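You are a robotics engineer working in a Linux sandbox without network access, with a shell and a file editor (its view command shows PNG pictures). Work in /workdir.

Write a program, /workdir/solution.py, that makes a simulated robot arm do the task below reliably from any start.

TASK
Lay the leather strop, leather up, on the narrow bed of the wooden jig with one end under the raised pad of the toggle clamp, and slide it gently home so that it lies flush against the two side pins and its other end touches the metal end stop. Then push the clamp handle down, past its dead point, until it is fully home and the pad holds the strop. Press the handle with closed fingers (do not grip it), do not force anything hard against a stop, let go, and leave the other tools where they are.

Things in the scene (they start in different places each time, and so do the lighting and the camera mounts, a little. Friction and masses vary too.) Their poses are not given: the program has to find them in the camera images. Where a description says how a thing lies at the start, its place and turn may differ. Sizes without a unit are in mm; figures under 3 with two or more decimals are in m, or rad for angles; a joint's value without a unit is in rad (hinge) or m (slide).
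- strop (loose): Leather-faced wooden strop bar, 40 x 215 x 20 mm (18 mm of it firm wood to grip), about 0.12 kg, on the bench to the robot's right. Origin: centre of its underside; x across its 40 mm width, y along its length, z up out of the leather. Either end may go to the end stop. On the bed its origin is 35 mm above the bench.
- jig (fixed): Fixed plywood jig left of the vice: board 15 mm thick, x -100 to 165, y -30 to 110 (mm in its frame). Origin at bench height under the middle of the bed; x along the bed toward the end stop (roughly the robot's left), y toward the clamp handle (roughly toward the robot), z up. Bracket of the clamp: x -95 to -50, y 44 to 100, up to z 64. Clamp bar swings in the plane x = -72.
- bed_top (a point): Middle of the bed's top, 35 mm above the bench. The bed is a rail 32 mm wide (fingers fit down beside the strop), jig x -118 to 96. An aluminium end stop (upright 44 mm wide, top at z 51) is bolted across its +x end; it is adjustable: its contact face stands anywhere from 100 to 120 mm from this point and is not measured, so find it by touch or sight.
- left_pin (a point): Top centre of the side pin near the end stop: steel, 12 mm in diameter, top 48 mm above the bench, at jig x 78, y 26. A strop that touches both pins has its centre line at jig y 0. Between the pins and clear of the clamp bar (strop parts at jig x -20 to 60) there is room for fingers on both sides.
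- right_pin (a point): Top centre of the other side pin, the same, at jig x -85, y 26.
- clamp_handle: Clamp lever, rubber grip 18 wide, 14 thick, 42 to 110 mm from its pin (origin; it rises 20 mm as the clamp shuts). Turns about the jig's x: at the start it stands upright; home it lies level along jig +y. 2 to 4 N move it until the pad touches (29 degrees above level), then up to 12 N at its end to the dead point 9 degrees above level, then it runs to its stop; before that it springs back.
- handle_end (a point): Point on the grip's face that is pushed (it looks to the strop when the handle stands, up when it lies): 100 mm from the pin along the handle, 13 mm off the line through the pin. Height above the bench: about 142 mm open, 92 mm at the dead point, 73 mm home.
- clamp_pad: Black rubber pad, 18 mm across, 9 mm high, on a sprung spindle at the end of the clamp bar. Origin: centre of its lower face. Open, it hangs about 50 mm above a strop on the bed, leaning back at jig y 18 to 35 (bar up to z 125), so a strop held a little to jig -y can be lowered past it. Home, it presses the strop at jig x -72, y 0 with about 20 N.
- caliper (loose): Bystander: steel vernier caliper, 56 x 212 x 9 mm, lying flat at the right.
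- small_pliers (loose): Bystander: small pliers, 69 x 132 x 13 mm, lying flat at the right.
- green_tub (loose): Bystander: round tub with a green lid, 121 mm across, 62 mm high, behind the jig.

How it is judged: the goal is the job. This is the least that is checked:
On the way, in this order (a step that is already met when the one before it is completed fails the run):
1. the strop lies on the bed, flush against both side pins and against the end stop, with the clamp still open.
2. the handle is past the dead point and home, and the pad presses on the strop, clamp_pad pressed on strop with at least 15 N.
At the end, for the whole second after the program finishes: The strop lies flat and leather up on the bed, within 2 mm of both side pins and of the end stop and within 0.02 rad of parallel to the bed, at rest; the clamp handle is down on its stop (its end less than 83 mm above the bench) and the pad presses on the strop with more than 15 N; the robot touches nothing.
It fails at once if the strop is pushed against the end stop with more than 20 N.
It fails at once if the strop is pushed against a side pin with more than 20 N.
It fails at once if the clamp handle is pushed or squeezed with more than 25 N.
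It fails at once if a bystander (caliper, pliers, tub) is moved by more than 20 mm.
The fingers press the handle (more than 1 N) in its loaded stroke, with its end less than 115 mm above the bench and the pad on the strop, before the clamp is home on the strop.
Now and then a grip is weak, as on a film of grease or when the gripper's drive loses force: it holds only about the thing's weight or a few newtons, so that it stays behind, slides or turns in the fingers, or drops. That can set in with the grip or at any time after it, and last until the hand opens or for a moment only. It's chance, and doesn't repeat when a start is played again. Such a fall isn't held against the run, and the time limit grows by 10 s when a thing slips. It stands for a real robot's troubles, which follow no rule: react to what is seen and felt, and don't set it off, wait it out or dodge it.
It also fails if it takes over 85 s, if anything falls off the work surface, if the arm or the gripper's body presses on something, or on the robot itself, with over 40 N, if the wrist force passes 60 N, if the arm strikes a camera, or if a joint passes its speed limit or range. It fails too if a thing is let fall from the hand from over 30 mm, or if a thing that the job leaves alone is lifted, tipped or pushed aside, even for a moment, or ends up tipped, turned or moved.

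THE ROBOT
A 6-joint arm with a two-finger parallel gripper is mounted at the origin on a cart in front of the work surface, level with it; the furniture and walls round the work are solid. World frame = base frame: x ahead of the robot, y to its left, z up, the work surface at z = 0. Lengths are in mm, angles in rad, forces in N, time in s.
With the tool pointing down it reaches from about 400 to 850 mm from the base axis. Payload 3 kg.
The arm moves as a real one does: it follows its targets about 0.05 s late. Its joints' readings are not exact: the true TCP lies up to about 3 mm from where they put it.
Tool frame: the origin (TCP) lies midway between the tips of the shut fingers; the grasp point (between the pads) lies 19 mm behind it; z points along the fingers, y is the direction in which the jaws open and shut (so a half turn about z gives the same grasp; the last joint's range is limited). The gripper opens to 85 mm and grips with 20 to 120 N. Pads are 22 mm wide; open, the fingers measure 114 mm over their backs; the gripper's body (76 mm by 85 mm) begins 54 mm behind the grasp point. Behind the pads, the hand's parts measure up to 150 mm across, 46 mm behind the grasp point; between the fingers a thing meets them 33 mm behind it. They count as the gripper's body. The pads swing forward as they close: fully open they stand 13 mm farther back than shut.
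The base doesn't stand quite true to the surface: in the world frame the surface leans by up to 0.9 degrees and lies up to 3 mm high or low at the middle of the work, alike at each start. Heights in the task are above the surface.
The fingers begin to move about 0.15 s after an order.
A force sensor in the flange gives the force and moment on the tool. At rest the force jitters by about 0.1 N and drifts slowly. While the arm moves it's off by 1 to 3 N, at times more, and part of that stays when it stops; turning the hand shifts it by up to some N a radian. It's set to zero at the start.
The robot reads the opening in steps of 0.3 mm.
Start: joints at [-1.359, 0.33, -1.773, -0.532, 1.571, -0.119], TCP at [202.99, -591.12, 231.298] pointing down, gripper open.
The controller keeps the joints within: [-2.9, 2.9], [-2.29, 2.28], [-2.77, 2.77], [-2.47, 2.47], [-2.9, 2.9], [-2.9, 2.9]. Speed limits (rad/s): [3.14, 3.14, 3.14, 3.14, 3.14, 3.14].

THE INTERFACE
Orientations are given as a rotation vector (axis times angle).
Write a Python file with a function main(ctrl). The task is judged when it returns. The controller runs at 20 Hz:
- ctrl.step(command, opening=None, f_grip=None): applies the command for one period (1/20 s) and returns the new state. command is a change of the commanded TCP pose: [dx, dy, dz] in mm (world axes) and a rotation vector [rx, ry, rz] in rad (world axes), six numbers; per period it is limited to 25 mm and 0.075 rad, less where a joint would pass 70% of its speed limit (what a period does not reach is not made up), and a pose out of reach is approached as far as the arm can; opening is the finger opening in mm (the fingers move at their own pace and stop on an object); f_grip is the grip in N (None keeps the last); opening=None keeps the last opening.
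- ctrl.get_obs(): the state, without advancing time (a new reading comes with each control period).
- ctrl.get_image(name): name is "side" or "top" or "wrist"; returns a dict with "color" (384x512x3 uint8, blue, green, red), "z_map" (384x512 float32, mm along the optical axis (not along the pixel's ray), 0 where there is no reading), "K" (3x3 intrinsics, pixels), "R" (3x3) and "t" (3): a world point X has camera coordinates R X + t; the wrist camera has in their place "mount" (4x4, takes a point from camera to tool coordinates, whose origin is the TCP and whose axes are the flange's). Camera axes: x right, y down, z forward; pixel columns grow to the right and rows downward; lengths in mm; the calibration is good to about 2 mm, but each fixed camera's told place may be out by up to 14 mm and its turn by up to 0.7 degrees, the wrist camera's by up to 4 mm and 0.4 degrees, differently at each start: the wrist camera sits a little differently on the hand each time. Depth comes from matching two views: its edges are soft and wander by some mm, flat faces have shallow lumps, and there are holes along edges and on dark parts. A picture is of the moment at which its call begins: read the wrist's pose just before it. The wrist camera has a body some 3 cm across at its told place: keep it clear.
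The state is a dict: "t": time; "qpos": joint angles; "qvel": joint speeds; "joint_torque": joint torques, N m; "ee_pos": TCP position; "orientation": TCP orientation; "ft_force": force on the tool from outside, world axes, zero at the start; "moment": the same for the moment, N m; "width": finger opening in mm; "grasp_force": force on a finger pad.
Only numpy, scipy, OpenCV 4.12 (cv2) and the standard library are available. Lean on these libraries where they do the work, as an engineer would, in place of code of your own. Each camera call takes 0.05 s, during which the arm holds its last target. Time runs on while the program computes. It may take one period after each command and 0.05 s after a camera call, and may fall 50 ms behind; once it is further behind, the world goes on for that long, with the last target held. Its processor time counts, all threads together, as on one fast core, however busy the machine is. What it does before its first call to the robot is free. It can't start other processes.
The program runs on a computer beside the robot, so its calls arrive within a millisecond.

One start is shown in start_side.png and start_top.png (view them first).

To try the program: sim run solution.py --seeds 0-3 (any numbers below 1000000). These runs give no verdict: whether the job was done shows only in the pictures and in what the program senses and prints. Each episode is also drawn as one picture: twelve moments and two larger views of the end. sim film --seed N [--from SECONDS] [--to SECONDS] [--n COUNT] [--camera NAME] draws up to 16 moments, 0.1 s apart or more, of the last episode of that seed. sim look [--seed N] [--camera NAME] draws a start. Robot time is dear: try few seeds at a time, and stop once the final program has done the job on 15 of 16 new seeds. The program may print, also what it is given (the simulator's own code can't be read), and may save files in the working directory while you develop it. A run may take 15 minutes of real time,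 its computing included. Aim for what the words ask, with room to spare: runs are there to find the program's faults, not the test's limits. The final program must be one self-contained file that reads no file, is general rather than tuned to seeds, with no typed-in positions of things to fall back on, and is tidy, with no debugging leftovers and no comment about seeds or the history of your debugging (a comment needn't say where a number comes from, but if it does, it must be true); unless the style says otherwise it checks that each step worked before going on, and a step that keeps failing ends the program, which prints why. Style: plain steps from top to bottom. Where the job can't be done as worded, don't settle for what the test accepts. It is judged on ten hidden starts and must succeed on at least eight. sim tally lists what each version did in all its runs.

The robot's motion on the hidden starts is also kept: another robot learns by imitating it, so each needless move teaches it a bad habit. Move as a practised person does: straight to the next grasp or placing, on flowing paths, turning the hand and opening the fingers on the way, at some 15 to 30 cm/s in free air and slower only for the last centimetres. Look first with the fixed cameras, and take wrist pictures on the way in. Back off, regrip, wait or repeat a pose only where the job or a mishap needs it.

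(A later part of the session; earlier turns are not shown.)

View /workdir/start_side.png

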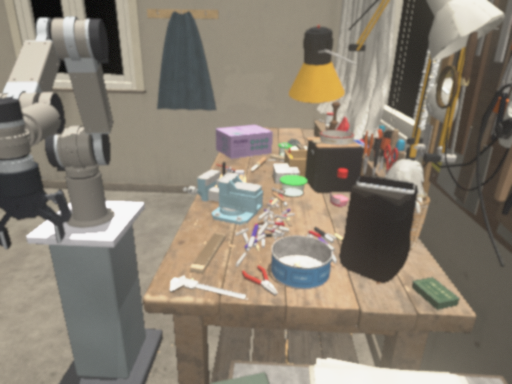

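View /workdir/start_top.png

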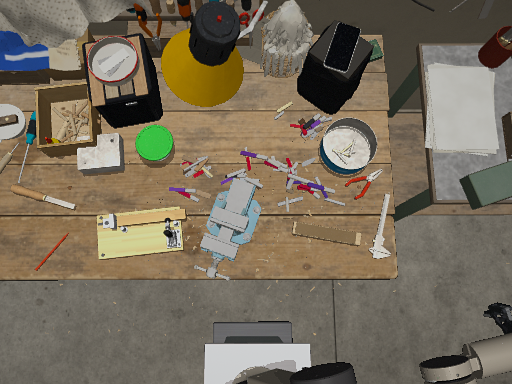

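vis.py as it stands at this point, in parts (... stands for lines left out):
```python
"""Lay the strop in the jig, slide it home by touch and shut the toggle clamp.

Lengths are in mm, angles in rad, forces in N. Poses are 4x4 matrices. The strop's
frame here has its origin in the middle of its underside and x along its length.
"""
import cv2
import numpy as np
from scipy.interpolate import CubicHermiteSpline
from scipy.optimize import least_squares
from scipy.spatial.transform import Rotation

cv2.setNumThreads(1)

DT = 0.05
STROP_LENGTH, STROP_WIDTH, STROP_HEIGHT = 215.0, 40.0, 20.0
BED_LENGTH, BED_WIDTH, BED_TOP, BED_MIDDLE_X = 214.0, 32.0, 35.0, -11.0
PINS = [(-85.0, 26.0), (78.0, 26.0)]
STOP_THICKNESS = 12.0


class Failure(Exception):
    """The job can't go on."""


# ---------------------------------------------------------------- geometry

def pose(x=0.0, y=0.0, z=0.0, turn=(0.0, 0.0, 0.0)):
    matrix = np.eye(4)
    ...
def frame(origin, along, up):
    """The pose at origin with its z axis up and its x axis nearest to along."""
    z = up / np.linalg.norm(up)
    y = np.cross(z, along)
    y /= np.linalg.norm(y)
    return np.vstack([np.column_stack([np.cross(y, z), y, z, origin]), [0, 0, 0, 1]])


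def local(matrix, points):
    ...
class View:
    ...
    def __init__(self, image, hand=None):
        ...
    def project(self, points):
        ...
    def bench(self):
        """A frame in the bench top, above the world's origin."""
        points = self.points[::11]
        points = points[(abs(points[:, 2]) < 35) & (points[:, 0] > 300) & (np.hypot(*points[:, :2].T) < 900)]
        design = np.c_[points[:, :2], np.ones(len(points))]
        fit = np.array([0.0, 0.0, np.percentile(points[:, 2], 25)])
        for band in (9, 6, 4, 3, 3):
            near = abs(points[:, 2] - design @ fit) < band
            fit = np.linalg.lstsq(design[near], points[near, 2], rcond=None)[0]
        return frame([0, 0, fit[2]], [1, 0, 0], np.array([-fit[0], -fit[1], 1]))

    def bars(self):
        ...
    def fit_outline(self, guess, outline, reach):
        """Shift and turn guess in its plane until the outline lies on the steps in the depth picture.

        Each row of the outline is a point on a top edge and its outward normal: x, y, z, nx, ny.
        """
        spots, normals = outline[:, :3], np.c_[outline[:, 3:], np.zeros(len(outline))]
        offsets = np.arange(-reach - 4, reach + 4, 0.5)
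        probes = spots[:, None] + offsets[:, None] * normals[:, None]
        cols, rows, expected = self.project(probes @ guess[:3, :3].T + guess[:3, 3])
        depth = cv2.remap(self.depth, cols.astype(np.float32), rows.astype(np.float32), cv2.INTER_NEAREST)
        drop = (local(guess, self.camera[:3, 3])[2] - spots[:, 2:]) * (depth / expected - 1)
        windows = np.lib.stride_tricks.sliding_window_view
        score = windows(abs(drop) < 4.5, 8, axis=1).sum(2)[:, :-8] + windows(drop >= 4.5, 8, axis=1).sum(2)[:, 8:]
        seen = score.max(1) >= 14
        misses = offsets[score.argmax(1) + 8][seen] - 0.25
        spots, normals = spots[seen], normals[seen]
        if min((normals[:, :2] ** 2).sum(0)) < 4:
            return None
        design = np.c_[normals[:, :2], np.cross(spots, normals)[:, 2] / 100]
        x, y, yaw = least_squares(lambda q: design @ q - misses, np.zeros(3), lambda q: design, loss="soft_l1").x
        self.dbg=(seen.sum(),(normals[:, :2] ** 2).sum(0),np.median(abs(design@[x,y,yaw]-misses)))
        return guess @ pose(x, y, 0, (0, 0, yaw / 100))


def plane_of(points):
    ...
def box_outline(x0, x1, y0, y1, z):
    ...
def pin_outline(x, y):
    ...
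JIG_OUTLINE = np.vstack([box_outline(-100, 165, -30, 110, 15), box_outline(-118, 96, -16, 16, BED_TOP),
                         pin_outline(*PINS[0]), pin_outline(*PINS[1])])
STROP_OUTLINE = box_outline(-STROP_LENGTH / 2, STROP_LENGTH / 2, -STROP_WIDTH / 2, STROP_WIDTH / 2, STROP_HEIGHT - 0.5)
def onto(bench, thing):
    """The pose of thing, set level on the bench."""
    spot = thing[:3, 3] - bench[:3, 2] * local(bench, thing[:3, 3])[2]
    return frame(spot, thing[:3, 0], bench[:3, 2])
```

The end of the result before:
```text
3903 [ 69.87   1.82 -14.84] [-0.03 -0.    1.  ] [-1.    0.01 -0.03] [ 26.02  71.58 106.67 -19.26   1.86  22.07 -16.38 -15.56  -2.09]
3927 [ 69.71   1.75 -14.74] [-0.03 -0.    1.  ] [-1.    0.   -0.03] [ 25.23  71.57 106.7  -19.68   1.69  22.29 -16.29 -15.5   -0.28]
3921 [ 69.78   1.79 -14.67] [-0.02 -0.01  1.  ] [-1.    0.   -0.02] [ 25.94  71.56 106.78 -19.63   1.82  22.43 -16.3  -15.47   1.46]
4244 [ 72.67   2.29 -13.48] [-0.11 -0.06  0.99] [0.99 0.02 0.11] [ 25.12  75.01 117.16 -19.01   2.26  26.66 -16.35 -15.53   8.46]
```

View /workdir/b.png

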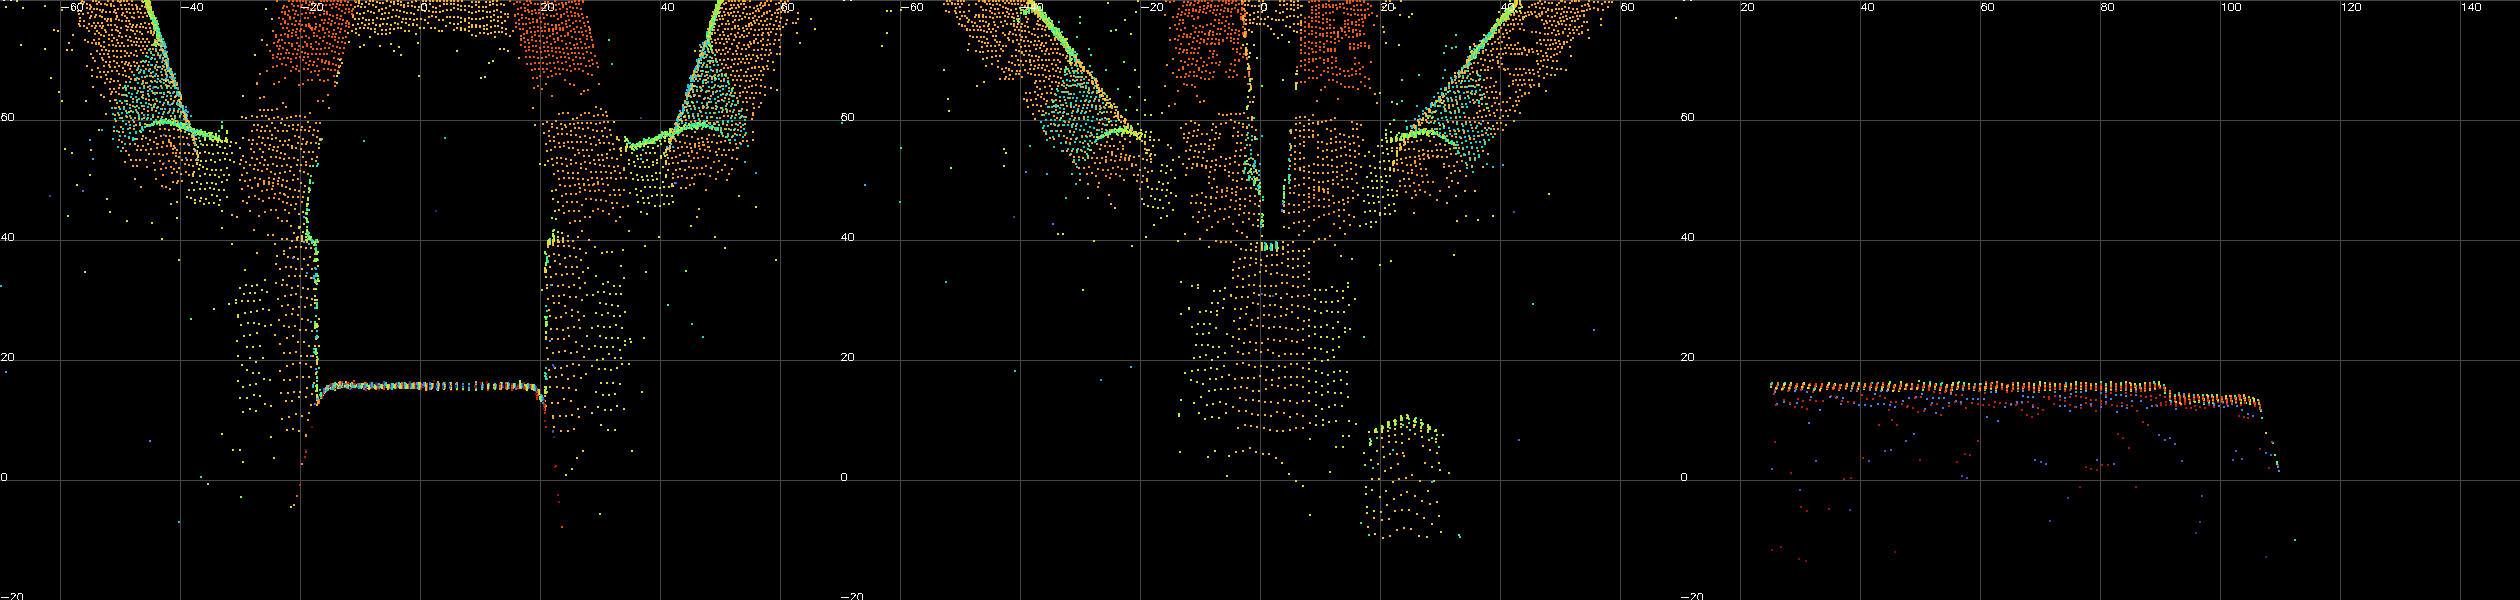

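```bash
cd /workdir; cat > solution.py <<'E'
"""Lay the strop in the jig, slide it home by touch and shut the toggle clamp.

Lengths are in mm, angles in rad, forces in N. Poses are 4x4 matrices. The strop's
frame here has its origin in the middle of its underside and x along its length.
The hand's frame is the tool frame turned upright: origin at the TCP, z toward the
wrist, jaws along y, camera on the -x side.
"""
import cv2
import numpy as np
from scipy.interpolate import CubicHermiteSpline
from scipy.optimize import least_squares
from scipy.spatial.transform import Rotation

cv2.setNumThreads(1)

DT = 0.05
UP = np.array([0.0, 0.0, 1.0])
ATTEMPTS = 4

STROP_LENGTH, STROP_WIDTH, STROP_HEIGHT = 215.0, 40.0, 20.0
BED_TOP, BED_MIDDLE_X = 35.0, -11.0
PINS = [(-85.0, 26.0), (78.0, 26.0)]
STOP_THICKNESS = 12.0
CLAMP_X, HANDLE_PIN_Y, HANDLE_FACE = -72.0, 78.0, 13.0

GRIP = 60.0
OPEN = 64.0
TIP_HEIGHT = 2.5        # TCP above the strop's underside in the grasp
FINGER_TIP = 7.0        # half the thickness of the shut fingertips
LAY_GAP = 5.0           # the strop is laid down this far from the end stop and from the pins
CREEP = 5.5             # mm/s at which a contact is made
BUMP = 12.0             # change of force that stops a free move


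class Failure(Exception):
    """The job can't go on."""


class Mishap(Exception):
    """A step went wrong in a way that another try can mend."""


# ---------------------------------------------------------------- geometry

def pose(x=0.0, y=0.0, z=0.0, turn=(0.0, 0.0, 0.0)):
    matrix = np.eye(4)
    matrix[:3, :3] = Rotation.from_rotvec(turn).as_matrix()
    matrix[:3, 3] = x, y, z
    return matrix


TOOL = pose(turn=(0, np.pi, 0))     # the tool frame in the hand's frame, and its own inverse


def frame(origin, along, up):
    """The pose at origin with its z axis up and its x axis nearest to along."""
    z = up / np.linalg.norm(up)
    y = np.cross(z, along)
    y /= np.linalg.norm(y)
    return np.vstack([np.column_stack([np.cross(y, z), y, z, origin]), [0, 0, 0, 1]])


def local(matrix, points):
    return (points - matrix[:3, 3]) @ matrix[:3, :3]


def onto(bench, thing):
    """The pose of thing, set level on the bench."""
    spot = thing[:3, 3] - bench[:3, 2] * local(bench, thing[:3, 3])[2]
    return frame(spot, thing[:3, 0], bench[:3, 2])


def plane_of(points):
    """The pose at the points' centre: x along their longest spread, to the left; z up out of their plane."""
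    axes = np.linalg.eigh(np.cov(points.T))[1]
    return frame(points.mean(0, dtype=float), axes[:, 2] * np.copysign(1, axes[1, 2]),
                 axes[:, 0] * np.copysign(1, axes[2, 0]))


def box_outline(x0, x1, y0, y1, z):
    """Points round the top of a box with their outward normals: rows of x, y, z, nx, ny."""
    xs, ys = np.arange(x0 + 4, x1 - 3, 5.0), np.arange(y0 + 4, y1 - 3, 3.0)
    return np.array([(x, y, z, 0, n) for x in xs for y, n in ((y0, -1), (y1, 1))]
                    + [(x, y, z, n, 0) for y in ys for x, n in ((x0, -1), (x1, 1))])


def pin_outline(x, y):
    turns = np.arange(12) * np.pi / 6
    return np.array([(x + 6 * c, y + 6 * s, 48, c, s) for c, s in zip(np.cos(turns), np.sin(turns))])


JIG_OUTLINE = np.vstack([box_outline(-100, 165, -30, 110, 15), box_outline(-118, 96, -16, 16, BED_TOP),
                         pin_outline(*PINS[0]), pin_outline(*PINS[1])])
STROP_OUTLINE = box_outline(-STROP_LENGTH / 2, STROP_LENGTH / 2, -STROP_WIDTH / 2, STROP_WIDTH / 2,
                            STROP_HEIGHT - 1)


# ---------------------------------------------------------------- vision

class View:
    """A depth picture with its pixels as world points. hand is the hand's pose for a wrist picture."""

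    def __init__(self, image, hand=None):
        self.K, self.hand = image["K"], hand
        self.depth = cv2.medianBlur(image["z_map"], 3)
        if hand is None:
            self.camera = np.linalg.inv(np.vstack([np.c_[image["R"], image["t"]], [0, 0, 0, 1]]))
            stride = 1
        else:
            self.camera = hand @ TOOL @ image["mount"]
            stride = 2
        z = self.depth[::stride, ::stride]
        rows, cols = np.indices(z.shape, np.float32) * stride
        rays = np.dstack([(cols - self.K[0, 2]) / self.K[0, 0] * z, (rows - self.K[1, 2]) / self.K[1, 1] * z, z])
        self.grid = cv2.transform(rays.astype(np.float32), self.camera[:3])
        self.valid = z > 0
        self.points = self.grid[self.valid]

    def bench(self):
        """A frame in the bench top, above the world's origin."""
        points = self.points[::11]
        points = points[(abs(points[:, 2]) < 35) & (points[:, 0] > 300) & (np.hypot(*points[:, :2].T) < 900)]
        design = np.c_[points[:, :2], np.ones(len(points))]
        fit = np.array([0.0, 0.0, np.percentile(points[:, 2], 25)])
        for band in (9, 6, 4, 3, 3):
            near = abs(points[:, 2] - design @ fit) < band
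            fit = np.linalg.lstsq(design[near], points[near, 2], rcond=None)[0]
        return frame([0, 0, fit[2]], [1, 0, 0], np.array([-fit[0], -fit[1], 1]))

    def bars(self):
        """The flat faces within reach that are about as long as the strop, as (pose of the middle, width)."""
        heights = cv2.medianBlur(self.grid[..., 2].copy(), 3)
        smooth = (cv2.morphologyEx(heights, cv2.MORPH_GRADIENT, np.ones((3, 3))) < 6) & self.valid
        count, labels, stats, _ = cv2.connectedComponentsWithStats(smooth.astype(np.uint8), connectivity=4)
        found = []
        for label in range(1, count):
            left, top, cols, rows, area = stats[label]
            if not 100 < area < 8000:
                continue
            window = np.s_[max(top - 3, 0):top + rows + 3, max(left - 3, 0):left + cols + 3]
            core = labels[window] == label
            face = plane_of(self.grid[window][core])
            if face[2, 2] < 0.6 or face[2, 3] < -20 or not 330 < np.hypot(*face[:2, 3]) < 800:
                continue
            with_rim = cv2.dilate(core.astype(np.uint8), np.ones((5, 5))) > 0
            points = local(face, self.grid[window][with_rim & self.valid[window]])
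            points = points[abs(points[:, 2]) < 4.5]
            if len(points) < area / 2:
                continue
            low, high = np.percentile(points[:, :2], [0.5, 99.5], axis=0)
            length, width = high - low
            if abs(length - STROP_LENGTH) < 18 and 10 < width < STROP_WIDTH + 8:
                found.append((face @ pose(*(low + high) / 2), width))
        return found

    def fit_outline(self, guess, outline, reach):
        """Shift and turn guess in its plane until the outline lies on the steps in the depth picture.

        Gives None if too little of the outline is seen within reach of where guess puts it.
        """
        spots, normals = outline[:, :3], np.c_[outline[:, 3:], np.zeros(len(outline))]
        offsets = np.arange(-reach - 4, reach + 4, 0.5)
        probes = spots[:, None] + offsets[:, None] * normals[:, None]
        pixels = local(np.linalg.inv(guess) @ self.camera, probes) @ self.K.T
        depth = cv2.remap(self.depth, (pixels[..., :2] / pixels[..., 2:]).astype(np.float32), None,
                          cv2.INTER_NEAREST)
        drop = (local(guess, self.camera[:3, 3])[2] - spots[:, 2:]) * (depth / pixels[..., 2] - 1)
        windows = np.lib.stride_tricks.sliding_window_view
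        on_top = windows((drop > -4.5) & (drop < 7), 8, axis=1).sum(2)
        below = windows(drop >= 7, 8, axis=1).sum(2)
        score = on_top[:, :-8] + below[:, 8:]
        seen = score.max(1) >= 14
        misses = offsets[score.argmax(1) + 8][seen] - 0.25
        spots, normals = spots[seen], normals[seen]
        if min((normals[:, :2] ** 2).sum(0)) < 4:
            return None
        design = np.c_[normals[:, :2], np.cross(spots, normals)[:, 2] / 100]
        x, y, yaw = least_squares(lambda q: design @ q - misses, np.zeros(3), lambda q: design, loss="soft_l1").x
        return guess @ pose(x, y, 0, (0, 0, yaw / 100))

    def held_strop(self):
        """The strop's place in the hand's frame and its slope along the hand's x."""
        points = local(self.hand, self.points)
        x, y, z = points[(abs(points - [-86, 0, 10]) < [64, 30, 60]).all(1)].T
        strip = (abs(y) < 10) & (x > -75)
        if strip.sum() < 100:
            raise Mishap("the strop isn't seen in the hand")
        slope, top = np.polyfit(x[strip], z[strip], 1)
        face = abs(z - top - slope * x) < 4.5
        end = np.percentile(x[face], 0.3) * np.hypot(1, slope)
        return np.array([end + STROP_LENGTH / 2, np.percentile(y[face], [1, 99]).mean(), top - STROP_HEIGHT]), slope


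class Scene:
    """What is known of the bench: first from the top camera, then bettered by the wrist camera."""

    def __init__(self, view):
        bench = view.bench()
        bars = [(onto(bench, face), local(bench, face[:3, 3])[2], width) for face, width in view.bars()]
        jigs = [view.fit_outline(bar @ pose(-BED_MIDDLE_X), JIG_OUTLINE, 10)
                for bar, height, width in bars if abs(height - BED_TOP) < 5 and width > 25]
        strops = [bar for bar, height, width in bars if abs(height - STROP_HEIGHT) < 5 and width > 32]
        jigs = [jig for jig in jigs if jig is not None]
        if not jigs or not strops:
            raise Failure("the top camera doesn't show both the jig and the strop")
        self.jig = max(jigs, key=lambda jig: jig[1, 3])
        self.strop = min(strops, key=lambda strop: strop[1, 3])

        points = local(self.jig, view.points)
        upright = points[(abs(points - [118, 0, 53]) < [28, 15, 10]).all(1)]
        stop = np.clip(upright[:, 0].mean() - STOP_THICKNESS / 2, 100, 120) if len(upright) > 5 else 100
        self.home_x = stop - STROP_LENGTH / 2

        heights = local(bench, view.points)[:, 2]
        standing = (heights > 30) & (heights < 300) & (view.points[:, 0] > 300)
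        self.obstacles = np.c_[view.points[standing, :2], heights[standing]]

    def highest(self, start, end, radius):
        """The height of the tallest thing within radius of the way from start to end."""
        way = end[:2] - start[:2]
        spots = self.obstacles[:, :2] - start[:2]
        along = np.clip(spots @ way / (way @ way + 1e-9), 0, 1)
        near = np.linalg.norm(spots - np.outer(along, way), axis=1) < radius
        return self.obstacles[near, 2].max(initial=0)

    def refit_jig(self, view, reach):
        jig = view.fit_outline(onto(view.bench(), self.jig), JIG_OUTLINE, reach)
        if jig is None:
            raise Mishap("the wrist camera doesn't show the jig where it was expected")
        print('  jig',local(self.jig,jig[:3,3]),np.degrees((np.linalg.inv(self.jig)@jig)[1,0]).round(2)) #DBG
        self.jig = jig

    def on_bed(self, strop):
        """Whether the strop lies on the bed near enough to be slid home."""
        there = np.linalg.inv(self.jig) @ strop
        return (abs(there[:3, 3] - [self.home_x - 8, -LAY_GAP, BED_TOP]) < [11, 8, 3]).all() and there[0, 0] > 0.995

    def strops_in(self, view):
        """Poses of the bars in view that may be the strop lying on a wide face."""
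        bed = (self.jig @ pose(BED_MIDDLE_X, 0, BED_TOP))[:3, 3]
        return [face @ pose(z=-STROP_HEIGHT) for face, width in view.bars()
                if width > 33 and face[2, 3] > 8 and np.linalg.norm(face[:3, 3] - bed) > 16]


# ---------------------------------------------------------------- motion

class Arm:
    """Keeps the commanded pose and velocity of the hand, so that one move flows into the next."""

    def __init__(self, ctrl):
        self.ctrl = ctrl
        self.obs = ctrl.get_obs()
        self.target = self.hand()
        self.velocity = np.zeros(3)
        self.opening, self.grip = OPEN, GRIP
        self.holding = False

    def hand(self):
        return pose(*self.obs["ee_pos"], self.obs["orientation"]) @ TOOL

    def look(self):
        self.obs = self.ctrl.get_obs()
        return View(self.ctrl.get_image("wrist"), self.hand())

    def step(self, change):
        self.obs = self.ctrl.step(change, self.opening, self.grip)
        self.target[:3, :3] = Rotation.from_rotvec(change[3:]).as_matrix() @ self.target[:3, :3]
        self.target[:3, 3] += change[:3]
        self.velocity = change[:3] / DT
        if self.holding and self.obs["width"] < STROP_WIDTH - 10:
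            self.holding = False
            raise Mishap("the strop slipped out of the fingers")

    def drive(self, velocity):
        self.step(np.r_[velocity * DT, 0, 0, 0])

    def change_to(self, goal):
        turn = Rotation.from_matrix(goal[:3, :3] @ self.target[:3, :3].T).as_rotvec()
        return np.r_[goal[:3, 3] - self.target[:3, 3], turn]

    def move(self, goal, speed, end_velocity=(0, 0, 0)):
        """A smooth move at the given mean speed, from the present velocity to end_velocity."""
        change = self.change_to(goal)
        steps = round(max(np.linalg.norm(change[:3]) / speed, np.linalg.norm(change[3:]) / 0.8, 0.2) / DT)
        path = CubicHermiteSpline([0, steps * DT], [np.zeros(6), change],
                                  [np.r_[self.velocity, 0, 0, 0], np.r_[end_velocity, 0, 0, 0]])
        tare = self.obs["ft_force"]
        for increment in np.diff(path(np.arange(steps + 1) * DT), axis=0):
            self.step(increment)
            if np.linalg.norm(self.obs["ft_force"] - tare) > BUMP:
                self.step(-np.r_[self.target[:3, 3] - self.obs["ee_pos"], 0, 0, 0])
                self.velocity = np.zeros(3)
                raise Mishap("the hand bumped into something")
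        self.velocity = np.array(end_velocity, float)

    def fingers(self, opening, done):
        """Order an opening and stand still until done(state), for a second at most."""
        self.opening = opening
        for _ in range(20):
            self.drive(np.zeros(3))
            if done(self.obs):
                return

    def release(self, opening):
        self.holding, self.grip = False, GRIP
        self.fingers(opening, lambda obs: obs["width"] > min(opening - 1, STROP_WIDTH + 10))


# ---------------------------------------------------------------- steps

def approach_strop(arm, scene, first):
    """Fly to above the strop and measure it with the wrist camera on the way down."""
    arm.opening = OPEN
    above = scene.strop @ pose(-15, 0, 115)
    arm.move(above, 220, scene.strop[:3, :3] @ [40, 0, -120])
    view = arm.look()
    seen = [s for s in scene.strops_in(view) if np.linalg.norm(s[:3, 3] - scene.strop[:3, 3]) < 45]
    if not seen:
        raise Mishap("the wrist camera doesn't show the strop where it was expected")
    strop, bench = seen[0], view.bench()
    if abs(local(bench, strop[:3, 3])[2]) < 2:
        strop = onto(bench, strop)
    if first:
        scene.jig[:3, 3] += strop[:3, 3] - scene.strop[:3, 3]
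    print('  strop',strop[:3,3],strop[:3,3]-scene.strop[:3,3]) #DBG
    scene.strop = strop


def grasp(arm, strop):
    arm.move(strop @ pose(z=TIP_HEIGHT), 100)
    arm.fingers(0, lambda obs: obs["grasp_force"] > GRIP / 2 or obs["width"] < STROP_WIDTH - 10)
    if abs(arm.obs["width"] - STROP_WIDTH) > 5:
        raise Mishap("the fingers didn't close on the strop")
    arm.holding = True


def has_slipped(held, slope):
    print('  held',round(arm_t(),2),held,round(slope,3)) #DBG
    return abs(slope) > 0.04 or held[2] < -TIP_HEIGHT - 4


def lay_down(arm, spot, speed):
    """Lower the hand toward spot, creeping at the end, until the strop is felt to rest.

    Gives the force reading from before the contact.
    """
    down = -spot[:3, 2]
    arm.move(spot @ pose(z=2.5), speed, down * CREEP)
    arm.drive(down * CREEP)
    tare = arm.obs["ft_force"]
    while (tare - arm.obs["ft_force"]) @ down < 3:
        if local(spot, arm.obs["ee_pos"])[2] < -4:
            raise Mishap("the strop wasn't felt to touch down")
        arm.drive(down * CREEP)
    print('  touch',round(arm_t(),2),local(spot,arm.obs['ee_pos']),arm.obs['ft_force']-tare) #DBG
    return tare


def lift(arm, scene):
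    """Lift the strop and see that it came along well; if not, put it back."""
    arm.move(pose(z=75) @ arm.target, 125, UP * 210)
    held, slope = arm.look().held_strop()
    if has_slipped(held, slope):
        arm.grip = 20
        lay_down(arm, scene.strop @ pose(z=-held[2]), 50)
        arm.release(OPEN)
        raise Mishap("the strop slipped in the fingers as it was lifted")
    return held


def carry_to_bed(arm, scene, held):
    """Carry the strop over the vice and lay it on the bed, a little short of the stop and the pins."""
    def over_bed(aside, height):
        return scene.jig @ pose(*np.array([scene.home_x - LAY_GAP, -aside, height]) - held)

    start = arm.target[:3, 3].copy()
    height = max(scene.highest(start, scene.jig[:3, 3], 130) + 35, start[2])
    above = over_bed(35, height)
    way = (above[:3, 3] - start) * [1, 1, 0]
    distance = np.linalg.norm(way)
    way /= distance
    if distance > 250:
        arm.move(pose(*way * 100 + UP * (above[2, 3] - start[2])) @ arm.target, 205, way * 250)
        arm.move(pose(*way * -45) @ above, 230, way * 150)
    else:
        arm.move(pose(z=above[2, 3] - start[2]) @ arm.target, 120)
        arm.move(above, 120)
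    scene.refit_jig(arm.look(), 14)

    arm.move(over_bed(14, 110), 140, -UP * 150)
    view = arm.look()
    scene.refit_jig(view, 5)
    held, slope = view.held_strop()
    slipped = has_slipped(held, slope)
    if slipped:
        arm.grip = 20
    tare = lay_down(arm, over_bed(LAY_GAP, BED_TOP), 50 if slipped else 85)
    if slipped:
        arm.release(OPEN)
        raise Mishap("the strop slipped in the fingers on the way")
    return held, tare


def slide_to_stop(arm, scene, held, tare):
    """Slide the strop along the bed, without pressing on it, until the end stop is felt."""
    axes = scene.jig[:3, :3]
    bed_level = local(scene.jig, arm.obs["ee_pos"])[2]
    while True:
        x, y, z = local(scene.jig, arm.obs["ee_pos"])
        force = (arm.obs["ft_force"] - tare) @ axes
        to_go = scene.home_x - x - held[0]
        print('    s',round(arm_t(),2),np.array([to_go,y+held[1],z-bed_level]),force) #DBG2
        if -force[0] > 3 + 0.4 * max(force[2], 0) and (to_go < 3.5 or -force[0] > 8):
            break
        if to_go < -5:
            arm.release(OPEN)
            raise Mishap("the end stop wasn't felt")
        rise = np.clip(1.5 * (force[2] - 2), 0, 12) - np.clip(10 * (z - bed_level - 0.3), 0, 4)
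        arm.drive(axes @ [CREEP if to_go < 6 else 3 * CREEP, 0, rise])
    arm.drive(axes @ [-CREEP, 0, 0])
    print('  stop',round(arm_t(),2),'to_go',round(to_go,2),force,(arm.obs['ft_force']-tare)@axes) #DBG
    if to_go > 5:
        arm.release(OPEN)
        raise Mishap("the strop caught on something short of the end stop")
    scene.home_x -= to_go


def push_to_pins(arm, scene, held):
    """Loosen the grip and push the strop with the far finger into the corner of pins and stop."""
    axes = scene.jig[:3, :3]
    gripped = arm.obs["width"]
    arm.release(gripped + 5)
    tare = arm.obs["ft_force"]
    while True:
        to_go = (arm.obs["width"] - gripped) / 2 - held[1] - local(scene.jig, arm.obs["ee_pos"])[1]
        force = (arm.obs["ft_force"] - tare) @ axes
        print('    p',round(arm_t(),2),round(to_go,2),local(scene.jig, arm.obs["ee_pos"]),force,arm.obs['width']) #DBG2
        if -force[1] > 3.5:
            break
        if to_go < -6:
            raise Mishap("the side pins weren't felt")
        arm.drive(axes @ [0.3, 1, 0] * (CREEP if to_go < 3 else 3 * CREEP))
    print('  pins',round(arm_t(),2),'to_go',round(to_go,2),force) #DBG
    arm.release(OPEN - 6)


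def check_seat(arm, scene):
    """Rise off the strop and see that it lies home."""
    arm.move(pose(z=55) @ arm.target, 100, UP * 150)
    view = arm.look()
    scene.refit_jig(view, 4)
    strop = view.fit_outline(scene.jig @ pose(scene.home_x, 0, BED_TOP), STROP_OUTLINE, 8)
    if strop is None:
        raise Mishap("the strop isn't seen lying on the bed")
    there = np.linalg.inv(scene.jig) @ strop
    gaps = np.array([scene.home_x - there[0, 3]] + [-there[1, 3] - there[1, 0] * (x - there[0, 3]) for x, _ in PINS])
    print(f"strop to end stop and side pins: {np.round(gaps, 1)} mm")
    if gaps.max() > 1.8:
        raise Mishap("the strop isn't flush")


def find_strop_again(arm, scene, park):
    """Back off and look for the strop: from above with the wrist camera, else with the top camera."""
    arm.opening = OPEN
    arm.move(pose(z=90) @ arm.target, 120)
    seen = scene.strops_in(arm.look())
    if not seen:
        raise Failure("the strop is lost")
    scene.strop = seen[0]


def fingertips_at(scene, angle, radius):
    """The hand's pose that puts the fingertips' leading edge on the handle's face, radius from its pin."""
    pin_z = np.interp(np.degrees(angle), [0, 9, 33, 60, 90], [61, 63.5, 63.5, 55, 42])
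    y = HANDLE_PIN_Y + radius * np.cos(angle) - HANDLE_FACE * np.sin(angle)
    z = pin_z + radius * np.sin(angle) + HANDLE_FACE * np.cos(angle)
    return scene.jig @ pose(CLAMP_X, y, z, (np.radians(10), 0, 0)) @ pose(y=-FINGER_TIP)


def press_handle(arm, scene):
    """Swing the handle over with the shut fingertips and follow it down until its stop is felt."""
    axes = scene.jig[:3, :3]
    angle, radius = np.radians(97), 98.0
    arm.opening = 0
    arm.move(fingertips_at(scene, angle, radius), 105, axes @ [0, 70, 15])
    if arm.obs["width"] > 3:
        raise Mishap("the fingers didn't shut")
    tare = arm.obs["ft_force"]
    while True:
        force = (arm.obs["ft_force"] - tare) @ axes
        height = local(scene.jig, arm.obs["ee_pos"])[2]
        print('    h',round(arm_t(),2),round(np.degrees(angle),1),round(radius,1),local(scene.jig, arm.obs["ee_pos"]),force) #DBG2
        if height < 80 and force[2] > 4:
            break
        if np.linalg.norm(force) > 21:
            raise Mishap("the handle resists too much")
        if height < 66:
            raise Mishap("the handle's stop wasn't felt")
        drag = force @ [0, np.cos(angle), np.sin(angle)]
        radius = np.clip(radius + 0.1 * (drag - np.clip(drag, -1.5, 1.5)), 94, 101)
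        speed = np.interp(height, [79, 90, 115, 135], [1.4 * CREEP, 40, 50, 80])
        angle -= speed * DT / radius
        arm.step(arm.change_to(fingertips_at(scene, angle, radius)))
    print('  home',round(arm_t(),2),round(height,1),force) #DBG


def check_clamp(arm, scene):
    """Rise off the handle and see that it stays down."""
    arm.velocity = np.zeros(3)
    arm.move(pose(z=60) @ arm.target, 100)
    points = local(scene.jig, arm.look().points)
    grip = points[(abs(points - [CLAMP_X, HANDLE_PIN_Y + 75, 90]) < [6, 20, 35]).all(1)]
    print('  grip',len(grip),np.median(grip[:,2])) #DBG
    if len(grip) < 10 or np.median(grip[:, 2]) > 80:
        raise Mishap("the handle didn't stay down")


def seat_strop(arm, scene):
    park = arm.target.copy()
    held = None
    for attempt in range(ATTEMPTS):
        try:
            if not arm.holding:
                if attempt:
                    find_strop_again(arm, scene, park)
                approach_strop(arm, scene, attempt == 0)
                grasp(arm, scene.strop)
            held = lift(arm, scene)
            held, tare = carry_to_bed(arm, scene, held)
            slide_to_stop(arm, scene, held, tare)
            push_to_pins(arm, scene, held)
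            check_seat(arm, scene)
            return
        except Mishap as mishap:
            print(f"{arm.obs['t']:.1f} s: {mishap}")
    raise Failure("the strop could not be seated")


def main(ctrl):
    arm = Arm(ctrl)
    global arm_t; arm_t=lambda: arm.obs['t'] #DBG
    try:
        scene = Scene(View(ctrl.get_image("top")))
        seat_strop(arm, scene)
        press_handle(arm, scene)
        check_clamp(arm, scene)
        print("done: the strop is clamped")
    except (Failure, Mishap) as failure:
        print(f"stopped: {failure}")
E
cat solution.py dev.py > d.py; sim run d.py --seeds 0
```

```text
seed 0: ran (16.59 s, 0.34 s of it while the program computed)
  peaks (forces smoothed over 0.04 s; joint_speed as a share of its limit): {'wrist_N': 18.71, 'joint_speed': 0.39}
  printed:
      strop [ 410.96 -140.99    4.36] [-5.7  -1.61 -2.08]
    4.3 s: the hand bumped into something
      held 4.94 [ 1.11  1.62 -3.7 ] 0.0
      jig [ 2.56 -0.16  0.71] -0.03
      jig [ 0.73  0.78 -0.27] -0.1
      held 7.84 [ 0.45  1.8  -3.8 ] 0.0
      touch 9.44 [ 0.   -0.27 -0.31] [-2.36 -0.66  6.98]
        s 9.44 [ 5.   -5.27  0.  ] [-0.59  2.41  6.97]
        s 9.49 [ 4.97 -5.35 -0.  ] [-1.14  2.02  6.48]
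        s 9.54 [ 4.97 -5.35  0.  ] [-0.99  1.93  6.69]
        s 9.59 [ 4.92 -5.33  0.01] [-2.45 -0.46  6.17]
        s 9.64 [ 4.61 -5.16  0.01] [-2.36 -0.74  5.98]
        s 9.69 [ 4.33 -4.99  0.01] [-2.24 -0.49  5.85]
        s 9.74 [ 4.06 -4.84  0.01] [-2.21 -0.05  5.81]
        s 9.79 [ 3.8  -4.67 -0.  ] [-2.27 -0.89  8.15]
        s 9.84 [ 3.7  -4.52 -0.08] [-4.48 -3.79 19.66]
        s 9.89 [ 3.64 -4.37 -0.08] [-3.31 -3.56 18.17]
        s 9.94 [ 3.51 -3.93 -0.06] [-2.04 -3.53 15.23]
        s 9.99 [ 3.36 -3.43 -0.04] [-1.86 -1.88 11.13]
        s 10.04 [ 3.2  -2.94 -0.01] [-0.86 -0.9   7.57]
        s 10.09 [ 3.04 -2.47  0.02] [-0.39 -1.01  5.9 ]
        s 10.14 [ 2.86 -2.08  0.05] [ 0.16 -1.06  3.99]
        s 10.19 [ 2.72 -1.6   0.09] [ 0.17 -0.44  1.67]
        s 10.24 [ 2.31 -1.74  0.59] [0.1  0.51 0.1 ]
        s 10.29 [ 1.73 -2.38  1.48] [-0.65  0.2  -0.1 ]
        s 10.34 [ 1.18 -3.01  2.24] [-0.43  0.69 -0.11]
        s 10.39 [ 0.7  -3.5   2.76] [ 0.27  0.74 -0.74]
        s 10.44 [ 0.28 -3.87  3.14] [ 0.55  0.75 -0.2 ]
        s 10.49 [-0.12 -4.2   3.49] [ 0.08  0.65 -0.61]
        s 10.54 [-0.51 -4.5   3.82] [-0.07  0.63 -0.23]
        s 10.59 [-0.88 -4.76  4.12] [0.12 0.43 0.08]
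        s 10.64 [-1.1  -4.97  4.33] [-6.05  1.71  0.01]
      stop 10.69 to_go -1.1 [-6.05  1.71  0.01] [-6.76  1.79  0.19]
        p 10.89 7.35 [ 5.84 -6.81 42.9 ] [0. 0. 0.] 43.056
        p 10.94 7.51 [ 5.82 -6.81 42.9 ] [-0.23 -0.18 -0.84] 43.367999999999995
        p 10.99 7.31 [ 6.18 -6.61 42.91] [ 0.13 -0.34 -0.96] 43.367999999999995
        p 11.04 6.96 [ 6.77 -6.27 42.91] [-0.31 -0.3  -0.46] 43.367999999999995
        p 11.09 6.64 [ 7.32 -5.94 42.91] [-0.34  0.   -0.76] 43.367999999999995
        p 11.14 5.95 [ 7.65 -5.26 42.82] [-0.21  0.5   0.11] 43.367999999999995
        p 11.19 4.6 [ 7.68 -3.9  42.49] [ 0.2  -0.12 -0.88] 43.367999999999995
        p 11.24 3.55 [ 7.84 -2.85 42.51] [-0.05 -0.18 -1.16] 43.367999999999995
        p 11.29 2.51 [ 7.98 -1.82 42.51] [-0.55  0.35 -0.79] 43.367999999999995
        p 11.34 1.62 [ 8.1  -0.92 42.49] [ 0.19  0.07 -0.99] 43.367999999999995
        p 11.39 1.14 [ 8.14 -0.44 42.49] [-0.16 -0.43 -0.2 ] 43.367999999999995
        p 11.44 0.78 [ 8.14 -0.08 42.49] [-0.44 -0.64 -0.83] 43.367999999999995
        p 11.49 0.43 [ 8.17  0.26 42.48] [-0.01 -0.53 -0.86] 43.367999999999995
        p 11.54 0.1 [ 8.21  0.6  42.47] [-0.06 -1.01 -0.6 ] 43.367999999999995
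        p 11.59 -0.23 [ 8.26  0.93 42.45] [ 0.31 -0.93 -0.02] 43.367999999999995
        p 11.64 -0.55 [ 8.33  1.24 42.44] [-0.13 -0.45  0.28] 43.367999999999995
        p 11.69 -0.82 [ 8.37  1.51 42.46] [-0.99 -2.71 -0.06] 43.367999999999995
        p 11.74 -0.89 [ 8.39  1.59 42.6 ] [-1.7  -4.76 -0.47] 43.367999999999995
      pins 11.74 to_go -0.89 [-1.7  -4.76 -0.47]
      jig [ 0.29  0.32 -0.06] 0.15
    strop to end stop and side pins: [-0.1 -1.1 -1.1] mm
        h 13.54 97.0 98.0 [-69.79  43.2  137.31] [0. 0. 0.]
        h 13.59 94.7 98.0 [-70.91  46.74 137.79] [-0.77 -0.33  0.2 ]
        h 13.64 92.3 98.0 [-71.81  50.41 138.5 ] [-1.11 -0.06 -0.64]
        h 13.69 90.0 98.0 [-72.53  54.11 139.21] [ 4.71 -5.46 -0.09]
        h 13.74 87.6 98.0 [-73.27  57.86 139.92] [ 2.57 -3.43 -0.8 ]
        h 13.79 85.3 98.0 [-74.31  61.24 141.26] [-1.45  0.97  1.32]
        h 13.84 83.0 98.0 [-74.79  64.83 142.69] [-1.17  0.67  1.4 ]
        h 13.89 80.6 98.0 [-74.85  69.08 143.66] [-0.17 -2.85 -1.77]
        h 13.94 78.3 97.9 [-74.67  73.26 144.55] [-0.86 -0.74 -1.45]
        h 13.99 75.9 97.9 [-74.37  77.56 145.22] [-0.25  0.47  1.73]
        h 14.04 73.6 98.0 [-73.91  81.95 145.74] [-0.81 -1.28  0.07]
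        h 14.09 71.3 98.0 [-73.57  86.15 146.25] [-0.89 -2.27  3.27]
        h 14.14 68.9 98.0 [-73.48  90.47 146.39] [-0.65 -4.99 -0.23]
        h 14.19 66.6 98.0 [-73.49  95.05 146.11] [-2.01 -2.37  0.59]
        h 14.24 64.3 98.0 [-73.29  99.82 145.52] [-2.46 -1.17  3.13]
        h 14.29 61.9 98.1 [-73.22 103.79 145.3 ] [-2.28 -2.78  2.67]
        h 14.34 59.6 98.1 [-73.11 107.21 145.28] [-3.29 -2.97  1.31]
        h 14.39 57.2 98.1 [-73.05 110.83 144.77] [-3.73 -1.48  1.67]
        h 14.44 54.9 98.1 [-72.62 114.54 143.95] [-2.51 -1.08  1.36]
        h 14.49 52.6 98.1 [-72.53 117.87 143.1 ] [-3.02 -1.64  5.36]
        h 14.54 50.2 98.2 [-72.48 120.99 142.25] [-3.96 -1.16  6.75]
        h 14.59 47.9 98.5 [-72.49 124.29 141.24] [-3.67 -1.82  7.88]
        h 14.64 45.6 98.9 [-72.46 127.72 140.08] [-4.51 -1.8   9.43]
        h 14.69 43.3 99.2 [-72.35 131.04 138.87] [-4.36 -1.78 12.08]
        h 14.74 41.0 99.8 [-72.32 134.34 137.56] [-5.22 -1.16 13.61]
        h 14.79 38.7 100.5 [-72.29 137.81 136.05] [-5.21 -0.64 14.07]
        h 14.84 36.4 101.0 [-72.29 141.34 134.35] [-4.48  0.71 12.71]
        h 14.89 34.2 101.0 [-72.28 144.68 132.36] [-3.92 -1.08  9.04]
        h 14.94 32.0 101.0 [-72.2  147.6  130.23] [-2.89 -0.08  5.97]
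        h 14.99 30.0 101.0 [-72.12 150.09 128.44] [-2.33  0.68  2.92]
        h 15.04 28.0 101.0 [-71.77 152.19 126.56] [-0.97  1.46  1.58]
        h 15.09 26.1 101.0 [-71.68 154.16 123.83] [0.12 1.19 1.94]
        h 15.14 24.3 101.0 [-71.75 156.05 120.73] [-0.46  1.77  0.82]
        h 15.19 22.6 101.0 [-71.83 157.78 117.63] [-0.23 -0.45  2.03]
        h 15.24 21.1 101.0 [-71.89 159.26 114.76] [-0.32  1.    5.85]
        h 15.29 19.7 101.0 [-71.53 160.29 112.53] [-3.12  8.59 19.97]
    stopped: the handle resists too much
    log 1 t 15.2917
seed 0 drawn, picture: /workdir/pics/film_11_0.png
1 run
```

```bash
cd /workdir; python3 - <<'E'
import pickle,numpy as np
np.set_printoptions(precision=2,suppress=True,linewidth=170)
D=pickle.load(open('data/r1.pkl','rb'))
for c,op,o in D['log']:
    if 3.3<o['t']<4.6: print(round(o['t'],2),o['ee_pos'],o['ft_force'],round(o['width'],1),round(o['grasp_force'],1))
s=open('solution.py').read()
a=s.index('def slide_to_stop');b=s.index('def push_to_pins')
s=s[:a]+'''def slide_direction(scene):
    """The way the strop slides, in the jig's frame: toward the stop and the pins, round the robot's base.

    Only the base joint has to turn for this, so the height stays put. Any other way reverses
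    shoulder or elbow, whose friction lets the hand dip and press the strop into the bed.
    """
    way = np.cross(UP, (scene.jig @ pose(scene.home_x))[:3, 3]) @ scene.jig[:3, :3]
    return way / way[0]


def slide_to_stop(arm, scene, held, tare):
    """Slide the strop along the bed until the end stop is felt."""
    axes = scene.jig[:3, :3]
    while True:
        force = (arm.obs["ft_force"] - tare) @ axes
        to_go = scene.home_x - held[0] - local(scene.jig, arm.obs["ee_pos"])[0]
        print('    s',round(arm_t(),2),round(to_go,2),local(scene.jig, arm.obs["ee_pos"])+held,force) #DBG2
        friction = 0.4 * max(force[2], 0)
        if -force[0] > friction + (3 if to_go < 3.5 else 7):
            break
        if to_go < -4 or -force[1] > friction + 5:
            arm.release(OPEN)
            raise Mishap("the end stop wasn't felt")
        way = np.cross(UP, arm.target[:3, 3])
        arm.drive(way / (way @ axes[:, 0]) * CREEP)
    print('  stop',round(arm_t(),2),'to_go',round(to_go,2),force) #DBG
    if to_go > 5:
        arm.release(OPEN)
        raise Mishap("the strop caught on something short of the end stop")
    scene.home_x -= to_go


'''+s[b:]
s=s.replace("over_bed(LAY_GAP, BED_TOP), 50","over_bed(4 + LAY_GAP * slide_direction(scene)[1], BED_TOP), 50")
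s=s.replace('''        tare = self.obs["ft_force"]
        for inc''','''        least = np.inf
        for inc''').replace('''            if np.linalg.norm(self.obs["ft_force"] - tare) > BUMP:''','''            force = np.linalg.norm(self.obs["ft_force"])
            least = min(least, force)
            if force > least + BUMP:''')
open('solution.py','w').write(s)
E
cat > hs.py <<'E'

def press_handle(arm, scene):
    axes = scene.jig[:3, :3]
    arm.opening = 0
    arm.move(fingertips_at(scene, np.radians(97), 97), 105)
    pickle.dump(scene.jig,open('/workdir/data/jig.pkl','wb'))
    tare = arm.obs["ft_force"];r=97
    for k,a in enumerate(np.arange(97,-3,-0.5)):
        a=np.radians(a)
        arm.step(arm.change_to(fingertips_at(scene,a,r)))
        f=(arm.obs["ft_force"] - tare) @ axes;drag=f@[0,np.cos(a),np.sin(a)]
        if a>1.0: r=97-4*(1.69-a)/.69
        else: r=np.clip(r+0.04*drag,85,100)
        if k%3==0: print(round(np.degrees(a),1),round(r,1),local(scene.jig, arm.obs["ee_pos"]),f,round(drag,1))
        if k%16==0 : arm.look()
        if np.linalg.norm(f)>24 or (a<0.06 and f[2]>5): break
    arm.look()
E
cat solution.py hs.py dev.py > d.py; sim run d.py --seeds 0 | grep -v '^        p'
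```

```text
3.34 [ 415.11 -142.7    46.63] [ 2.53 -2.12 -0.42] 64.0 0.0
3.39 [ 414.8  -142.53   40.95] [ 1.93 -1.58  0.22] 64.0 0.0
3.44 [ 414.5  -142.37   35.61] [ 2.16 -1.44  0.58] 64.0 0.0
3.49 [ 414.21 -142.21   30.65] [ 2.17 -0.64 -0.4 ] 64.0 0.0
3.54 [ 413.83 -142.     26.06] [ 2.93 -1.51 -1.18] 64.0 0.0
3.59 [ 413.35 -141.75   21.89] [ 2.77 -0.81 -0.52] 64.0 0.0
3.64 [ 412.82 -141.46   18.22] [ 2.51 -1.9  -1.42] 64.0 0.0
3.69 [ 412.31 -141.18   15.09] [ 2.43 -1.59 -0.28] 64.0 0.0
3.74 [ 411.79 -140.91   12.4 ] [ 2.15 -1.42 -0.55] 64.0 0.0
3.79 [ 411.28 -140.62   10.23] [ 2.73 -2.09  0.02] 64.0 0.0
3.84 [ 410.86 -140.4     8.75] [ 2.57 -1.83 -0.1 ] 64.0 0.0
3.89 [ 410.6  -140.26    8.01] [ 2.72 -1.6  -0.32] 64.0 0.0
3.94 [ 410.46 -140.19    7.72] [ 2.19 -1.21 -0.33] 64.0 0.0
3.99 [ 410.39 -140.14    7.57] [ 2.29 -0.97  0.31] 64.0 0.0
4.04 [ 410.33 -140.11    7.45] [ 2.41 -0.93  0.16] 58.0 0.0
4.09 [ 410.28 -140.08    7.34] [ 2.31 -0.74 -0.02] 50.9 0.0
4.14 [ 410.27 -140.07    7.28] [ 4.95 -1.42  2.87] 43.4 1.3
4.19 [ 410.5  -140.2     7.56] [-1.17  1.39 14.26] 38.4 59.3
4.24 [ 410.57 -140.24    7.62] [ 3.04 -1.13  4.8 ] 38.4 60.1
4.29 [ 410.59 -140.26    7.73] [ 1.71 -0.77 -3.51] 38.4 60.6
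4.34 [ 410.87 -140.41    8.42] [ 1.74 -1.39 -3.  ] 38.4 60.6
4.39 [ 410.9  -140.43    8.45] [ 2.45 -1.37 -1.52] 38.4 60.6
4.44 [ 411.02 -140.49    8.76] [ 2.42 -1.7  -2.59] 38.4 60.6
4.49 [ 411.36 -140.68   10.56] [ 2.63 -1.08 -2.27] 38.4 60.6
4.54 [ 412.04 -141.05   13.97] [ 2.69 -0.51 -2.57] 38.4 60.6
4.59 [ 412.93 -141.53   18.81] [ 2.8  -1.61 -2.63] 38.4 60.6
seed 0: ran (26.13 s, 0.68 s of it while the program computed)
  peaks (forces smoothed over 0.04 s; joint_speed as a share of its limit): {'wrist_N': 11.63, 'joint_speed': 0.38}
  printed:
      strop [ 410.99 -141.04    4.37] [-5.67 -1.66 -2.06]
      held 5.13 [ 1.08  1.77 -3.76] -0.0
      jig [ 2.94 -0.11  0.64] 0.09
      jig [ 0.86  0.76 -0.23] -0.28
      held 8.08 [ 1.06  1.72 -3.82] 0.0
      touch 9.68 [-0.03 -0.28 -0.31] [-0.91 -0.62  5.94]
        s 9.68 5.03 [ 0.01 -7.26 34.69] [-0.6   0.96  5.93]
        s 9.73 4.98 [ 0.06 -7.37 34.68] [-0.74  1.43  7.65]
        s 9.78 4.97 [ 0.07 -7.38 34.68] [-1.08  1.4   7.47]
        s 9.83 4.72 [ 0.32 -7.25 34.69] [-1.35 -1.69  6.91]
        s 9.88 4.42 [ 0.62 -7.08 34.69] [-1.55 -1.42  6.58]
        s 9.93 4.13 [ 0.91 -6.91 34.7 ] [-1.29 -1.05  7.04]
        s 9.98 3.85 [ 1.19 -6.74 34.69] [-1.61 -1.22  6.77]
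        s 10.03 3.57 [ 1.47 -6.59 34.7 ] [-1.03 -1.03  6.16]
        s 10.08 3.29 [ 1.75 -6.43 34.7 ] [-0.57 -1.42  6.47]
        s 10.13 3.02 [ 2.02 -6.26 34.7 ] [-0.7  -2.1   6.42]
        s 10.18 2.74 [ 2.3  -6.11 34.7 ] [-0.75 -1.89  6.29]
        s 10.23 2.46 [ 2.58 -5.95 34.7 ] [-1.08 -1.54  6.23]
        s 10.28 2.19 [ 2.85 -5.78 34.7 ] [-1.3  -1.99  6.07]
        s 10.33 1.92 [ 3.13 -5.62 34.7 ] [-1.13 -1.97  6.09]
        s 10.38 1.64 [ 3.4  -5.46 34.7 ] [-1.07 -1.34  6.21]
        s 10.43 1.36 [ 3.68 -5.3  34.7 ] [-1.06 -1.83  5.91]
        s 10.48 1.09 [ 3.95 -5.14 34.71] [-0.41 -1.93  5.97]
        s 10.53 0.81 [ 4.23 -4.98 34.71] [-0.64 -1.56  5.83]
        s 10.58 0.54 [ 4.5  -4.82 34.71] [-0.7  -1.57  6.02]
        s 10.63 0.26 [ 4.78 -4.66 34.71] [-1.14 -1.91  6.26]
        s 10.68 -0.02 [ 5.06 -4.5  34.71] [-0.88 -2.17  6.23]
        s 10.73 -0.29 [ 5.33 -4.33 34.71] [-0.96 -1.59  5.95]
        s 10.78 -0.56 [ 5.6  -4.17 34.71] [-0.98 -1.23  6.36]
        s 10.83 -0.84 [ 5.88 -4.01 34.71] [-0.86 -1.35  6.38]
        s 10.88 -1.11 [ 6.15 -3.85 34.71] [-0.5  -1.32  6.7 ]
        s 10.93 -1.2 [ 6.24 -3.79 34.71] [-5.2  -3.06  6.23]
        s 10.98 -1.22 [ 6.26 -3.77 34.71] [-7.44 -3.53  6.73]
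      stop 10.98 to_go -1.22 [-7.44 -3.53  6.73]
      pins 11.78 to_go -0.76 [-0.47 -3.96  2.13]
      jig [-0.02  0.59 -0.09] 0.24
    strop to end stop and side pins: [ 0.  -0.8 -0.8] mm
    97.0 97.0 [-70.36  46.41 136.77] [-0.24  0.45 -0.57] -0.6
    95.5 96.9 [-71.71  47.95 136.64] [0.69 0.81 0.03] -0.0
    94.0 96.7 [-72.3   50.45 136.92] [ 2.35 -0.85  0.85] 0.9
    92.5 96.6 [-72.82  52.93 137.15] [ 2.88 -1.36  0.99] 1.0
    91.0 96.4 [-73.59  55.48 137.17] [ 2.32 -1.3   1.39] 1.4
    89.5 96.3 [-74.34  58.02 137.16] [ 2.22 -2.37  1.18] 1.2
    88.0 96.1 [-74.07  60.78 137.75] [-1.23 -1.8  -1.64] -1.7
    86.5 96.0 [-73.26  63.19 138.84] [ 0.45 -0.99 -0.49] -0.6
    85.0 95.8 [-72.73  65.68 139.76] [ 0.04 -1.54 -1.61] -1.7
    83.5 95.7 [-72.37  68.23 140.47] [-0.01 -1.65 -1.16] -1.3
    82.0 95.5 [-72.14  70.83 141.04] [-0.06 -1.63 -0.96] -1.2
    80.5 95.3 [-72.17  73.45 141.53] [ 0.28 -1.02 -0.98] -1.1
    79.0 95.2 [-72.17  75.53 142.1 ] [ 0.08 -1.71 -1.35] -1.7
    77.5 95.0 [-72.26  78.11 142.36] [ 1.55 -3.18 -1.18] -1.8
    76.0 94.9 [-72.19  80.82 142.5 ] [ 1.33 -1.81 -1.56] -2.0
    74.5 94.7 [-72.17  82.98 142.92] [ 0.98 -2.65 -1.35] -2.0
    73.0 94.6 [-72.22  85.48 143.02] [ 0.79 -1.46 -1.07] -1.5
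    71.5 94.4 [-72.29  87.83 143.12] [ 1.01 -1.62 -1.33] -1.8
    70.0 94.3 [-72.19  90.29 143.16] [ 0.66 -2.17 -0.69] -1.4
    68.5 94.1 [-72.22  92.74 143.09] [ 1.13 -0.78 -0.98] -1.2
    67.0 94.0 [-72.27  95.02 143.01] [ 1.19 -2.59 -1.46] -2.4
    65.5 93.8 [-72.13  97.42 142.87] [-0.1  -2.02 -0.05] -0.9
    64.0 93.7 [-72.17  99.68 142.67] [ 0.89 -2.07 -0.61] -1.5
    62.5 93.5 [-72.23 101.94 142.38] [ 0.48 -2.63 -1.11] -2.2
    61.0 93.4 [-72.24 104.23 142.07] [-0.19 -0.57  0.  ] -0.3
    59.5 93.2 [-72.13 106.43 141.72] [ 0.64 -1.75 -0.89] -1.7
    58.0 93.1 [-72.14 108.46 141.25] [ 1.14 -1.33  3.45] 2.2
    56.5 93.3 [-72.17 110.81 140.54] [ 0.94 -1.29  4.66] 3.2
    55.0 93.5 [-72.14 113.17 140.15] [ 1.12 -2.93  3.09] 0.9
    53.5 93.7 [-72.15 115.45 139.62] [ 0.42 -1.97  4.59] 2.5
    52.0 94.2 [-72.18 117.89 139.12] [ 0.39 -0.7   5.89] 4.2
    50.5 94.5 [-72.13 120.31 138.66] [ 0.66 -2.32  4.68] 2.1
    49.0 94.8 [-72.15 122.6  138.01] [ 1.29 -0.66  4.93] 3.3
    47.5 95.1 [-72.22 125.01 137.26] [ 0.77 -1.86  4.03] 1.7
    46.0 95.3 [-72.24 127.04 136.6 ] [ 0.93 -2.22  4.74] 1.9
    44.5 95.7 [-72.14 129.26 135.75] [ 1.73 -0.86  6.34] 3.8
    43.0 96.1 [-72.19 131.65 134.89] [1.08 0.35 4.97] 3.6
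    41.5 96.5 [-72.1  134.04 133.97] [ 0.95 -1.18  5.25] 2.6
    40.0 96.8 [-72.15 136.19 132.94] [ 1.35 -0.09  5.85] 3.7
    38.5 97.1 [-72.18 138.18 132.04] [ 1.27 -1.03  4.31] 1.9
    37.0 97.3 [-72.23 140.16 130.89] [ 1.61 -1.12  5.17] 2.2
    35.5 97.6 [-72.19 142.35 129.55] [ 1.14 -0.4   4.32] 2.2
    34.0 97.8 [-72.21 144.43 128.17] [ 0.95 -0.25  3.16] 1.6
    32.5 97.9 [-72.23 146.26 126.87] [ 0.89 -1.37  1.98] -0.1
    31.0 97.9 [-72.14 147.31 126.13] [ 0.65 -2.15  1.69] -1.0
    29.5 97.8 [-72.02 148.26 125.4 ] [ 0.16 -2.17  3.74] -0.0
    28.0 98.4 [-71.87 150.24 122.7 ] [-0.69  2.37  8.9 ] 6.3
    26.5 98.8 [-72.   152.66 120.43] [0.59 0.44 2.31] 1.4
    25.0 99.0 [-72.07 154.42 117.79] [2.   1.75 6.59] 4.4
    23.5 99.6 [-72.05 156.07 115.76] [1.44 1.05 5.3 ] 3.1
    22.0 99.9 [-72.04 157.52 113.84] [ 0.63 -0.04  7.2 ] 2.7
    20.5 100.0 [-72.07 159.   111.67] [ 1.91 -0.94  7.44] 1.7
    19.0 100.0 [-71.99 160.39 109.24] [0.55 0.7  8.34] 3.4
    17.5 100.0 [-72.02 161.66 106.78] [0.69 1.88 8.09] 4.2
    16.0 100.0 [-71.97 162.93 104.26] [0.76 2.19 6.5 ] 3.9
    14.5 100.0 [-71.98 164.07 101.77] [1.25 2.15 6.47] 3.7
    13.0 100.0 [-72.05 165.15  99.17] [0.74 2.53 4.43] 3.5
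    11.5 100.0 [-72.06 166.21  96.41] [1.22 3.26 4.46] 4.1
    10.0 100.0 [-72.14 167.03  93.75] [2.51 1.36 2.69] 1.8
    8.5 100.0 [-72.25 167.81  90.99] [0.06 0.47 1.21] 0.6
    7.0 100.0 [-72.43 168.32  88.21] [1.74 1.11 1.31] 1.3
    5.5 100.0 [-72.34 169.06  85.17] [0.76 0.64 0.29] 0.7
    4.0 100.0 [-72.19 169.71  82.2 ] [1.28 0.23 0.26] 0.3
    2.5 100.0 [-72.22 170.18  79.2 ] [0.72 1.87 1.16] 1.9
    1.0 100.0 [-72.27 170.59  76.19] [ 0.76 -0.24  0.01] -0.2
    -0.5 100.0 [-72.08 170.9   73.32] [0.21 2.12 3.  ] 2.1
      grip 180 74.50849899798362
    done: the strop is clamped
    log 2 t 24.8333
seed 0 drawn, picture: /workdir/pics/film_12_0.png
1 run
```

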